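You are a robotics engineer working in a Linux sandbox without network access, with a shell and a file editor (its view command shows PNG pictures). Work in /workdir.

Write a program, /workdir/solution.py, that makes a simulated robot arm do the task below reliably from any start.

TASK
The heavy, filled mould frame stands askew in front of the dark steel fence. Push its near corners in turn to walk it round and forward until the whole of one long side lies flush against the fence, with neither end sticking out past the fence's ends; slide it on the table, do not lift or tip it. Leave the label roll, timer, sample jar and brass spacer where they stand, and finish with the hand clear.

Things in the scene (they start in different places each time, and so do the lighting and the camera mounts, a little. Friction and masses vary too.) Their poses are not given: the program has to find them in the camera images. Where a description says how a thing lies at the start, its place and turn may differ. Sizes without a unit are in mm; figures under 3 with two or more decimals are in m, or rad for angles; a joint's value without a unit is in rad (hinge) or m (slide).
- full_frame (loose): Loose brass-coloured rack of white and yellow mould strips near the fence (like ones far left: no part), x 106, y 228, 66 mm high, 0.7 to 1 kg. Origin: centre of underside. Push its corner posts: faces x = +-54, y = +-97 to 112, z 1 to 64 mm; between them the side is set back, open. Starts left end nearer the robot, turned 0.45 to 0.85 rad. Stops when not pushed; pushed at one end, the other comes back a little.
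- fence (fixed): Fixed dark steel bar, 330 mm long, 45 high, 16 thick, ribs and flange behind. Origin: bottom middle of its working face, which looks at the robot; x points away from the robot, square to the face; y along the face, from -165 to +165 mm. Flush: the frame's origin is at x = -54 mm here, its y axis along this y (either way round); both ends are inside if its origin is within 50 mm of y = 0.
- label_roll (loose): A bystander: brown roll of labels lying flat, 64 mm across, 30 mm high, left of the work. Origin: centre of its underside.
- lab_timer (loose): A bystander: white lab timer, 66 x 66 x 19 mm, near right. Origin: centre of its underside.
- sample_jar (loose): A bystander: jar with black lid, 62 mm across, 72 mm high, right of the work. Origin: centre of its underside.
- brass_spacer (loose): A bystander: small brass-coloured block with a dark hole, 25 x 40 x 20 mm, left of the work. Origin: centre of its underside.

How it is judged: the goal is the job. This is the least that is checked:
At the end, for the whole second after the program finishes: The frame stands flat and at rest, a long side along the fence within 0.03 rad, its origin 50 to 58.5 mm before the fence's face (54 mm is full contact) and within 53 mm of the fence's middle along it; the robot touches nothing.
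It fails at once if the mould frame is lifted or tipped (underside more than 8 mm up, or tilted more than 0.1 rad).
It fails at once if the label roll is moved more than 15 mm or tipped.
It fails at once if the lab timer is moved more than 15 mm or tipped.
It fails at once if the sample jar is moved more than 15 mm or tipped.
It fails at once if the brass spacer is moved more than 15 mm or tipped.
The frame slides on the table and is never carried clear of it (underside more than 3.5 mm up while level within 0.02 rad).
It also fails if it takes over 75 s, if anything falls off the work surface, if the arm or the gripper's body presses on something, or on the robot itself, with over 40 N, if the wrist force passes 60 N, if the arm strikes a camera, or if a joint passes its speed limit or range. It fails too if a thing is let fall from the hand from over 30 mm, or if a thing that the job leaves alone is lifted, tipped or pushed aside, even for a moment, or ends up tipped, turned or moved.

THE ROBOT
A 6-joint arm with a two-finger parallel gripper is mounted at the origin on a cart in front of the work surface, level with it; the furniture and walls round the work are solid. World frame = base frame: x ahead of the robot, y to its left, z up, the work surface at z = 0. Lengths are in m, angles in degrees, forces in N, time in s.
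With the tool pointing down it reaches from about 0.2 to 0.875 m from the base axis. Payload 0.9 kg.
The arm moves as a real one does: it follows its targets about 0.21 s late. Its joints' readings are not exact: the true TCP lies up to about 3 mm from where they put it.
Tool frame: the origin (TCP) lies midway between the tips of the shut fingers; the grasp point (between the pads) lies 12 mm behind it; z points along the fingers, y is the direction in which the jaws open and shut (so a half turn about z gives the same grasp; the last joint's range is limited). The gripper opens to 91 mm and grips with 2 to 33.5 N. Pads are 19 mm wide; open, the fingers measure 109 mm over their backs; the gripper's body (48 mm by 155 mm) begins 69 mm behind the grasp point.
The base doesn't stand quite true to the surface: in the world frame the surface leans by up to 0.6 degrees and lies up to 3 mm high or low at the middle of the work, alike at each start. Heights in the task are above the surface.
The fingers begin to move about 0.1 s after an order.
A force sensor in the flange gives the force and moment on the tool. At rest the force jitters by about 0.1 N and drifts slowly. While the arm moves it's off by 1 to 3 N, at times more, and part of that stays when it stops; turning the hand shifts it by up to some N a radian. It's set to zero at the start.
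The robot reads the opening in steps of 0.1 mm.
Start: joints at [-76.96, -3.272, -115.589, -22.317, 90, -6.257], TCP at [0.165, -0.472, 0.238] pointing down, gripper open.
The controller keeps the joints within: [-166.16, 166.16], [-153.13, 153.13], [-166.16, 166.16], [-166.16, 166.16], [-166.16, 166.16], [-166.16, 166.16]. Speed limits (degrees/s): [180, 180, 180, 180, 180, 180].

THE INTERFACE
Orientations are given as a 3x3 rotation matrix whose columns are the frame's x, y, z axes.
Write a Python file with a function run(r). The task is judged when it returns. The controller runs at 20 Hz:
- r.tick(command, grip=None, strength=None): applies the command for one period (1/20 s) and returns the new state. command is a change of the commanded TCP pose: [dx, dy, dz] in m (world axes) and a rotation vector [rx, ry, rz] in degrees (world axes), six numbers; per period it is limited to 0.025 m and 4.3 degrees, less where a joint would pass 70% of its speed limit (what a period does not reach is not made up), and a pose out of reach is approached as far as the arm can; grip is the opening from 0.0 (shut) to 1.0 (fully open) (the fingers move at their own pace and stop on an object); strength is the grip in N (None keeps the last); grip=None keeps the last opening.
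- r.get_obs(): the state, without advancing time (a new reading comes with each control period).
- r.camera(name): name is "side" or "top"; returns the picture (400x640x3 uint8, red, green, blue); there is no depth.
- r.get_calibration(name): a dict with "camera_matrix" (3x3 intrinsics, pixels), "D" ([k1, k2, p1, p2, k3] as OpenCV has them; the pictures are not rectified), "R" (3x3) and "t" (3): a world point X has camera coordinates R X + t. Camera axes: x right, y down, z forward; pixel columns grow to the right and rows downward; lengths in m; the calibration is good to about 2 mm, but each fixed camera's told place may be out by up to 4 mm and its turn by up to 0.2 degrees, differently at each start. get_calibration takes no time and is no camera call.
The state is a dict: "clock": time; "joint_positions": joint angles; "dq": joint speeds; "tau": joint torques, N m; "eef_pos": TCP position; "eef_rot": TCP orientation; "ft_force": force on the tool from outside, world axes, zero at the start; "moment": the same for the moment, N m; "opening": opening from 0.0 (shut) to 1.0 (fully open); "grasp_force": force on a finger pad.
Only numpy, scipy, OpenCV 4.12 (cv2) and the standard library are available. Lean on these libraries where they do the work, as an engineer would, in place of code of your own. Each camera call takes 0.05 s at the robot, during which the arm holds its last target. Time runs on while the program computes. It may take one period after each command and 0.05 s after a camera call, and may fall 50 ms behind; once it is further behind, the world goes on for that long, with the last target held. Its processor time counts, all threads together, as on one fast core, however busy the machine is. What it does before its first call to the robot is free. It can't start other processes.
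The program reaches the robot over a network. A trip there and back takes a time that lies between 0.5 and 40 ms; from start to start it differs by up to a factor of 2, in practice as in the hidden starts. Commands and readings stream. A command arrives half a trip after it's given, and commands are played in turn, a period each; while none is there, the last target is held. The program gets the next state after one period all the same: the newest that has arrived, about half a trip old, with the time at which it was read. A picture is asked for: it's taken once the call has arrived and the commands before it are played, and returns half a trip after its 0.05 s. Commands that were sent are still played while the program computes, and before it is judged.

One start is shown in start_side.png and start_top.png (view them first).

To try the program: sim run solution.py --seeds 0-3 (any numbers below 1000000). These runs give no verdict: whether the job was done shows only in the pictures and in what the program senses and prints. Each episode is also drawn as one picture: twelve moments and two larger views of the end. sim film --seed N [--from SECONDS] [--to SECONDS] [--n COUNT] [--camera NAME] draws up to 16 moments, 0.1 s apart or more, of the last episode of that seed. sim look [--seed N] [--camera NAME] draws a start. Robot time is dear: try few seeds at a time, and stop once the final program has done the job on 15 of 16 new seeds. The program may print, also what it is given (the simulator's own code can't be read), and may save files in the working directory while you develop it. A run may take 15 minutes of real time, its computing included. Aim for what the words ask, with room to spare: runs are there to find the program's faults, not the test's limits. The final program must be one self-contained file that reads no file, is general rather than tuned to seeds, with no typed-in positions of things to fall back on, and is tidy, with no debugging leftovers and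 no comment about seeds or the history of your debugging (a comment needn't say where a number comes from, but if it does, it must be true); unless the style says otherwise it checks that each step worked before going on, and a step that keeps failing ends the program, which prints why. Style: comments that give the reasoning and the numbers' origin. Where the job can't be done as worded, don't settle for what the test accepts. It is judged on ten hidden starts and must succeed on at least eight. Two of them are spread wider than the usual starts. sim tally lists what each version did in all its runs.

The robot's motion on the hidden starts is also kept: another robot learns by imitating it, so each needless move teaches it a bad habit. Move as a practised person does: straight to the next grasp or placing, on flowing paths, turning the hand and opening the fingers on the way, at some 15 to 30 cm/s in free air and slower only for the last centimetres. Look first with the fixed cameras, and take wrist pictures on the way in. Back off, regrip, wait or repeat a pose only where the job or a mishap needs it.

View /workdir/start_side.png

View /workdir/start_top.png

```bash
cd /workdir; ls -la; sim --help; sim run --help; sim look --help; sim film --help; nproc; python3 -c "import cv2,scipy;print(cv2.__version__,scipy.__version__)"
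```

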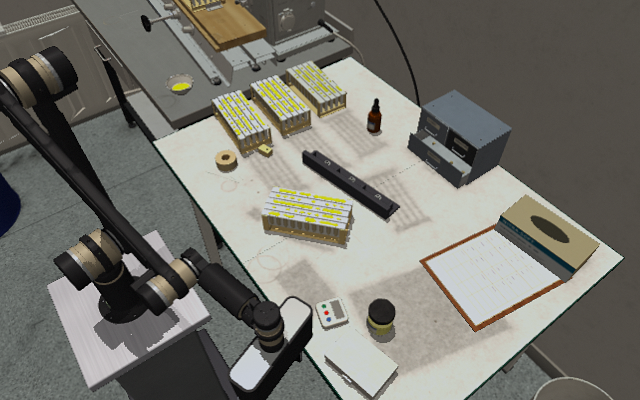

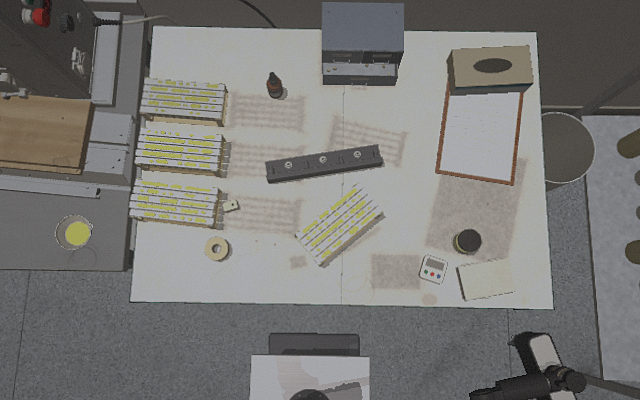

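```text
total 836
drwxr-xr-x  3 agent agent   4096 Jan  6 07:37 .
drwxr-xr-x 23 root  root    4096 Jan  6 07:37 ..
drwxr-xr-x  2 agent agent   4096 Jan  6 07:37 pics
-rw-r--r--  1 agent agent 412855 Jan  1  1970 start_side.png
-rw-r--r--  1 agent agent 426138 Jan  1  1970 start_top.png
usage: sim [-h] {run,look,film,tally} ...

positional arguments:
  {run,look,film,tally}

options:
  -h, --help            show this help message and exit
usage: sim run [-h] [--seeds SEEDS] [--film] program

positional arguments:
  program

options:
  -h, --help     show this help message and exit
  --seeds SEEDS
  --film
usage: sim look [-h] [--seed SEED] [--camera CAMERA]

options:
  -h, --help       show this help message and exit
  --seed SEED
  --camera CAMERA
usage: sim film [-h] [--seed SEED] [--from START] [--to STOP] [--n N]
                [--camera CAMERA]

options:
  -h, --help       show this help message and exit
  --seed SEED
  --from START
  --to STOP
  --n N
  --camera CAMERA
4
4.12.0 1.16.1
```

```bash
cd /workdir; mkdir -p data; cat > grab.py <<'E'
import numpy as np, pickle, os, glob
def run(r):
    d={n:(r.camera(n),r.get_calibration(n)) for n in("side","top")}
    d['top2']=r.camera('top'); d['obs']=r.get_obs()
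    import time,zlib
    k=zlib.crc32(np.asarray(d['top'][1]['t']).tobytes())
    print(k, d['top'][1], d['side'][1], d['obs'])
    pickle.dump(d,open('/workdir/data/s_%d.pkl'%k,'wb'))
E
time sim run grab.py --seeds 0-7; ls data pics
```

```text
seed 0: ran (1.51 s)
  peaks (forces smoothed over 0.04 s; joint_speed as a share of its limit): {'wrist_N': 0.01, 'joint_speed': 0.0}
  printed:
    554631726 {'camera_matrix': array([[514.82936784,   0.        , 322.18521529],
           [  0.        , 514.82936784, 205.76889066],
           [  0.        ,   0.        ,   1.        ]]), 'D': array([0.04032831, 0.        , 0.        , 0.        , 0.        ]), 'R': array([[ 0.00401309, -0.99999135, -0.00109373],
           [-0.9835683 , -0.00374976, -0.18049749],
           [ 0.18049183,  0.00180011, -0.98357484]]), 't': array([-0.02562491,  0.55754233,  1.35565492])} {'camera_matrix': array([[478.45205029,   0.        , 318.82182643],
           [  0.        , 478.45205029, 197.7870151 ],
           [  0.        ,   0.        ,   1.        ]]), 'D': array([-0.01163361,  0.        ,  0.        ,  0.        ,  0.        ]), 'R': array([[ 0.78467089, -0.61967115, -0.01729925],
           [-0.47596597, -0.5843528 , -0.65725809],
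           [ 0.39717501,  0.52396514, -0.75346701]]), 't': array([-0.45669342,  0.2540544 ,  1.15223616])} {'clock': 0.2, 'joint_positions': array([ -76.916066  ,   -3.27172955, -115.73750477,  -22.16474663,
             89.97417099,   -6.2570658 ]), 'dq': array([ 0.00227195, -0.01846187, -0.0115499 , -0.05394615,  0.01802788,
            0.0237949 ]), 'tau': array([  0.01200636, -10.09618501,   9.4221026 ,  -1.98303252,
             0.03673912,   0.02603862]), 'eef_pos': array([ 0.16515584, -0.47030556,  0.23673612]), 'eef_rot': array([[ 3.31186499e-01, -9.43563909e-01, -1.62847017e-03],
           [-9.43550588e-01, -3.31190480e-01,  5.01546952e-03],
           [-5.27174985e-03, -1.24511806e-04, -9.99986096e-01]]), 'ft_force': array([-0.2345663 , -0.06060607, -0.25867331]), 'moment': array([ 0.00530498, -0.00643854,  0.00324883]), 'grasp_force': 0.0, 'opening': 1.0002193463478835}
seed 1: ran (1.5 s)
  peaks (forces smoothed over 0.04 s; joint_speed as a share of its limit): {'wrist_N': 0.01, 'joint_speed': 0.0}
  printed:
    1253881156 {'camera_matrix': array([[514.82936784,   0.        , 322.18521529],
           [  0.        , 514.82936784, 205.76889066],
           [  0.        ,   0.        ,   1.        ]]), 'D': array([0.04032831, 0.        , 0.        , 0.        , 0.        ]), 'R': array([[-1.91593040e-02, -9.99816155e-01,  7.60020927e-04],
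           [-9.87272072e-01,  1.87988751e-02, -1.57925482e-01],
           [ 1.57882161e-01, -3.77608976e-03, -9.87450740e-01]]), 't': array([-0.03262688,  0.5288586 ,  1.36464049])} {'camera_matrix': array([[478.45205029,   0.        , 318.82182643],
           [  0.        , 478.45205029, 197.7870151 ],
           [  0.        ,   0.        ,   1.        ]]), 'D': array([-0.01163361,  0.        ,  0.        ,  0.        ,  0.        ]), 'R': array([[ 0.79491292, -0.60666962, -0.00808915],
           [-0.47335117, -0.6117766 , -0.63377287],
           [ 0.37954199,  0.50762325, -0.7734769 ]]), 't': array([-0.46741187,  0.23561899,  1.16963837])} {'clock': 0.1917, 'joint_positions': array([ -76.91518632,   -3.27189265, -115.7379216 ,  -22.16575273,
             89.97482809,   -6.25757042]), 'dq': array([-0.05801761, -0.01413307, -0.03165394, -0.03521946, -0.01908853,
           -0.03287746]), 'tau': array([ -0.03229138, -10.10193429,   9.40594793,  -1.97796178,
            -0.01501714,   0.02643904]), 'eef_pos': array([ 0.16516574, -0.47030351,  0.23673644]), 'eef_rot': array([[ 3.31209314e-01, -9.43555925e-01, -1.61440343e-03],
           [-9.43542659e-01, -3.31213221e-01,  5.00525061e-03],
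           [-5.25744563e-03, -1.34527114e-04, -9.99986170e-01]]), 'ft_force': array([ 0.03920078, -0.02194737, -0.08718636]), 'moment': array([ 0.00948401, -0.01504109, -0.01130495]), 'grasp_force': 0.0, 'opening': 1.0002193463478835}
seed 2: ran (1.5 s)
  peaks (forces smoothed over 0.04 s; joint_speed as a share of its limit): {'wrist_N': 0.01, 'joint_speed': 0.0}
  printed:
    2717454605 {'camera_matrix': array([[514.82936784,   0.        , 322.18521529],
           [  0.        , 514.82936784, 205.76889066],
           [  0.        ,   0.        ,   1.        ]]), 'D': array([0.04032831, 0.        , 0.        , 0.        , 0.        ]), 'R': array([[-0.02871373, -0.999529  , -0.01083021],
           [-0.98406533,  0.03016817, -0.1752293 ],
           [ 0.1754735 ,  0.00562615, -0.98446808]]), 't': array([-0.01991949,  0.54268589,  1.38428908])} {'camera_matrix': array([[478.45205029,   0.        , 318.82182643],
           [  0.        , 478.45205029, 197.7870151 ],
           [  0.        ,   0.        ,   1.        ]]), 'D': array([-0.01163361,  0.        ,  0.        ,  0.        ,  0.        ]), 'R': array([[ 0.79978283, -0.6000989 , -0.01512417],
           [-0.45657332, -0.5917553 , -0.66435417],
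           [ 0.3897284 ,  0.53824435, -0.74726487]]), 't': array([-0.46285815,  0.27660475,  1.16181831])} {'clock': 0.1917, 'joint_positions': array([ -76.91576643,   -3.27256731, -115.73777871,  -22.16528428,
             89.97578064,   -6.25772564]), 'dq': array([-0.01533531,  0.01362808, -0.08993885,  0.03389101,  0.02407313,
           -0.01575606]), 'tau': array([-2.60874655e-03, -1.01308813e+01,  9.42490936e+00, -1.95900973e+00,
           -3.77208949e-03,  2.63426116e-03]), 'eef_pos': array([ 0.16516425, -0.47030317,  0.23674232]), 'eef_rot': array([[ 3.31202327e-01, -9.43558408e-01, -1.59678004e-03],
           [-9.43545156e-01, -3.31206142e-01,  5.00309602e-03],
           [-5.24957667e-03, -1.50402971e-04, -9.99986210e-01]]), 'ft_force': array([ 0.3160617 , -0.0225809 , -0.09334276]), 'moment': array([-0.00784095,  0.00213526,  0.00558616]), 'grasp_force': 0.0, 'opening': 1.0002193463478835}
seed 3: ran (1.53 s)
  peaks (forces smoothed over 0.04 s; joint_speed as a share of its limit): {'wrist_N': 0.01, 'joint_speed': 0.0}
  printed:
    1151863074 {'camera_matrix': array([[514.82936784,   0.        , 322.18521529],
           [  0.        , 514.82936784, 205.76889066],
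           [  0.        ,   0.        ,   1.        ]]), 'D': array([0.04032831, 0.        , 0.        , 0.        , 0.        ]), 'R': array([[-0.01241877, -0.99988291, -0.00894102],
           [-0.98630804,  0.01371972, -0.16434175],
           [ 0.16444518,  0.00677768, -0.98636294]]), 't': array([-0.02780734,  0.54125643,  1.38316876])} {'camera_matrix': array([[478.45205029,   0.        , 318.82182643],
           [  0.        , 478.45205029, 197.7870151 ],
           [  0.        ,   0.        ,   1.        ]]), 'D': array([-0.01163361,  0.        ,  0.        ,  0.        ,  0.        ]), 'R': array([[ 0.8121827 , -0.58309925,  0.01882886],
           [-0.42858664, -0.61824149, -0.65885579],
           [ 0.3958191 ,  0.52704148, -0.75203359]]), 't': array([-0.46999902,  0.23597321,  1.166113  ])} {'clock': 0.225, 'joint_positions': array([ -76.91561546,   -3.27189282, -115.73738347,  -22.16546709,
             89.97410134,   -6.2570375 ]), 'dq': array([ 0.032943  ,  0.05868144,  0.03895531, -0.06422703, -0.02812509,
            0.03001381]), 'tau': array([ 6.77956077e-03, -1.01102572e+01,  9.41372854e+00, -1.95696267e+00,
            5.63519652e-03,  1.14861589e-02]), 'eef_pos': array([ 0.16516006, -0.4703077 ,  0.23674055]), 'eef_rot': array([[ 3.31193474e-01, -9.43561466e-01, -1.62572255e-03],
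           [-9.43548236e-01, -3.31197441e-01,  4.99809605e-03],
           [-5.25444599e-03, -1.21389145e-04, -9.99986188e-01]]), 'ft_force': array([-0.13449388, -0.28870711, -0.1681754 ]), 'moment': array([ 0.00551347, -0.00265865,  0.0103997 ]), 'grasp_force': 0.0, 'opening': 1.0002193463478835}
seed 4: ran (1.49 s)
  peaks (forces smoothed over 0.04 s; joint_speed as a share of its limit): {'wrist_N': 0.01, 'joint_speed': 0.0}
  printed:
    3605659177 {'camera_matrix': array([[514.82936784,   0.        , 322.18521529],
           [  0.        , 514.82936784, 205.76889066],
           [  0.        ,   0.        ,   1.        ]]), 'D': array([0.04032831, 0.        , 0.        , 0.        , 0.        ]), 'R': array([[-3.12148278e-02, -9.99512548e-01, -5.49342299e-04],
           [-9.82819898e-01,  3.07935337e-02, -1.81980236e-01],
           [ 1.81908446e-01, -5.14057721e-03, -9.83302035e-01]]), 't': array([-0.02849136,  0.56370374,  1.34847706])} {'camera_matrix': array([[478.45205029,   0.        , 318.82182643],
           [  0.        , 478.45205029, 197.7870151 ],
           [  0.        ,   0.        ,   1.        ]]), 'D': array([-0.01163361,  0.        ,  0.        ,  0.        ,  0.        ]), 'R': array([[ 0.79560678, -0.60569059,  0.01219684],
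           [-0.45313407, -0.6083372 , -0.65160982],
           [ 0.40209373,  0.51289839, -0.75845624]]), 't': array([-0.47818243,  0.25266991,  1.16060939])} {'clock': 0.1833, 'joint_positions': array([ -76.91539755,   -3.27145423, -115.73880774,  -22.16441022,
             89.97485011,   -6.25772636]), 'dq': array([ 0.00776047,  0.026405  ,  0.05505306, -0.01953208, -0.00129454,
           -0.02227881]), 'tau': array([-6.16941037e-02, -1.01052296e+01,  9.39141039e+00, -1.99002272e+00,
           -1.98901805e-02, -5.40250755e-03]), 'eef_pos': array([ 0.16516168, -0.47029372,  0.23672105]), 'eef_rot': array([[ 3.31208348e-01, -9.43556247e-01, -1.62454878e-03],
           [-9.43542740e-01, -3.31212303e-01,  5.05068350e-03],
           [-5.30367451e-03, -1.39997328e-04, -9.99985926e-01]]), 'ft_force': array([0.1607044 , 0.05870228, 0.06468916]), 'moment': array([ 0.00298647, -0.00186804, -0.00068818]), 'grasp_force': 0.0, 'opening': 1.0002193463478835}
seed 5: ran (1.52 s)
  peaks (forces smoothed over 0.04 s; joint_speed as a share of its limit): {'wrist_N': 0.01, 'joint_speed': 0.0}
  printed:
    2956923854 {'camera_matrix': array([[514.82936784,   0.        , 322.18521529],
           [  0.        , 514.82936784, 205.76889066],
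           [  0.        ,   0.        ,   1.        ]]), 'D': array([0.04032831, 0.        , 0.        , 0.        , 0.        ]), 'R': array([[-1.82788173e-02, -9.99828026e-01, -3.13115492e-03],
           [-9.82260354e-01,  1.85420301e-02, -1.86603298e-01],
           [ 1.86629265e-01, -3.35278258e-04, -9.82430356e-01]]), 't': array([-0.02873979,  0.54938653,  1.37975631])} {'camera_matrix': array([[478.45205029,   0.        , 318.82182643],
           [  0.        , 478.45205029, 197.7870151 ],
           [  0.        ,   0.        ,   1.        ]]), 'D': array([-0.01163361,  0.        ,  0.        ,  0.        ,  0.        ]), 'R': array([[ 0.81605872, -0.57775338, -0.01578625],
           [-0.443734  , -0.60879184, -0.65762651],
           [ 0.3703354 ,  0.54366675, -0.75317871]]), 't': array([-0.45478505,  0.25096119,  1.16455286])} {'clock': 0.2083, 'joint_positions': array([ -76.91509915,   -3.27235934, -115.73783638,  -22.16430951,
             89.97526081,   -6.2572056 ]), 'dq': array([-0.00196975, -0.02504857,  0.01516766,  0.0343369 , -0.0641609 ,
            0.03433527]), 'tau': array([ 8.38730977e-03, -1.01318213e+01,  9.39181558e+00, -1.99201249e+00,
            1.89789695e-02, -1.94126755e-02]), 'eef_pos': array([ 0.16516689, -0.4702978 ,  0.2367374 ]), 'eef_rot': array([[ 3.31204724e-01, -9.43557543e-01, -1.61057655e-03],
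           [-9.43544188e-01, -3.31208609e-01,  5.02211013e-03],
           [-5.27208671e-03, -1.43696461e-04, -9.99986092e-01]]), 'ft_force': array([-0.19380842, -0.03952359,  0.19858159]), 'moment': array([-0.00686336, -0.00334622, -0.00547124]), 'grasp_force': 0.0, 'opening': 1.0002193463478835}
seed 6: ran (1.52 s)
  peaks (forces smoothed over 0.04 s; joint_speed as a share of its limit): {'wrist_N': 0.01, 'joint_speed': 0.0}
  printed:
    2614123662 {'camera_matrix': array([[514.82936784,   0.        , 322.18521529],
           [  0.        , 514.82936784, 205.76889066],
           [  0.        ,   0.        ,   1.        ]]), 'D': array([0.04032831, 0.        , 0.        , 0.        , 0.        ]), 'R': array([[ 0.02282435, -0.99972771, -0.00485256],
           [-0.98479635, -0.02164685, -0.1723588 ],
           [ 0.17220682,  0.00871276, -0.98502228]]), 't': array([-0.05721776,  0.53580141,  1.38603255])} {'camera_matrix': array([[478.45205029,   0.        , 318.82182643],
           [  0.        , 478.45205029, 197.7870151 ],
           [  0.        ,   0.        ,   1.        ]]), 'D': array([-0.01163361,  0.        ,  0.        ,  0.        ,  0.        ]), 'R': array([[ 0.80995591, -0.58648736,  0.00200093],
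           [-0.43990816, -0.60977512, -0.65928379],
           [ 0.38788173,  0.53311057, -0.75189154]]), 't': array([-0.45969364,  0.24883309,  1.17689933])} {'clock': 0.2083, 'joint_positions': array([ -76.91609057,   -3.27181645, -115.73768554,  -22.16504572,
             89.97497775,   -6.25755602]), 'dq': array([-0.071739  ,  0.02727271,  0.00654392,  0.01131554, -0.10069419,
           -0.02321585]), 'tau': array([-7.32018032e-04, -1.01348327e+01,  9.42149728e+00, -1.97656512e+00,
           -1.46603735e-02, -4.94017255e-03]), 'eef_pos': array([ 0.16515862, -0.47030487,  0.23673603]), 'eef_rot': array([[ 3.31194175e-01, -9.43561240e-01, -1.61394197e-03],
           [-9.43547922e-01, -3.31198078e-01,  5.01516905e-03],
           [-5.26665360e-03, -1.38163177e-04, -9.99986122e-01]]), 'ft_force': array([0.13577501, 0.12637958, 0.19830083]), 'moment': array([ 0.00069463,  0.01074874, -0.00128356]), 'grasp_force': 0.0, 'opening': 1.0002193463478835}
seed 7: ran (1.5 s)
  peaks (forces smoothed over 0.04 s; joint_speed as a share of its limit): {'wrist_N': 0.01, 'joint_speed': 0.0}
  printed:
    3395292659 {'camera_matrix': array([[514.82936784,   0.        , 322.18521529],
           [  0.        , 514.82936784, 205.76889066],
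           [  0.        ,   0.        ,   1.        ]]), 'D': array([0.04032831, 0.        , 0.        , 0.        , 0.        ]), 'R': array([[-0.01644645, -0.99968002,  0.01921908],
           [-0.9863627 ,  0.01307315, -0.1640662 ],
           [ 0.16376245, -0.02165529, -0.98626209]]), 't': array([-0.04977328,  0.53820509,  1.35667889])} {'camera_matrix': array([[478.45205029,   0.        , 318.82182643],
           [  0.        , 478.45205029, 197.7870151 ],
           [  0.        ,   0.        ,   1.        ]]), 'D': array([-0.01163361,  0.        ,  0.        ,  0.        ,  0.        ]), 'R': array([[ 0.81643218, -0.57729245,  0.01311209],
           [-0.42127282, -0.61100529, -0.67022514],
           [ 0.39492747,  0.5416696 , -0.742042  ]]), 't': array([-0.47071898,  0.2304823 ,  1.15838685])} {'clock': 0.1917, 'joint_positions': array([ -76.91606612,   -3.27106277, -115.7379325 ,  -22.16499687,
             89.97476508,   -6.25656565]), 'dq': array([-0.02964411,  0.03188459,  0.03372552, -0.03145149,  0.02192915,
            0.00662399]), 'tau': array([-1.43620557e-03, -1.01008236e+01,  9.40442026e+00, -1.96605632e+00,
            3.70335726e-02, -2.04657608e-02]), 'eef_pos': array([ 0.16515771, -0.47030362,  0.23672715]), 'eef_rot': array([[ 3.31178245e-01, -9.43566818e-01, -1.62170604e-03],
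           [-9.43553409e-01, -3.31182188e-01,  5.03216931e-03],
           [-5.28526814e-03, -1.36378734e-04, -9.99986024e-01]]), 'ft_force': array([-0.07658489,  0.01499266, -0.08991577]), 'moment': array([0.01794866, 0.01005249, 0.01738974]), 'grasp_force': 0.0, 'opening': 1.0002193463478835}
8 run
data:
s_1151863074.pkl
s_1253881156.pkl
s_2614123662.pkl
s_2717454605.pkl
s_2956923854.pkl
s_3395292659.pkl
s_3605659177.pkl
s_554631726.pkl

pics:

real	0m9.810s
user	0m0.017s
sys	0m0.010s
```

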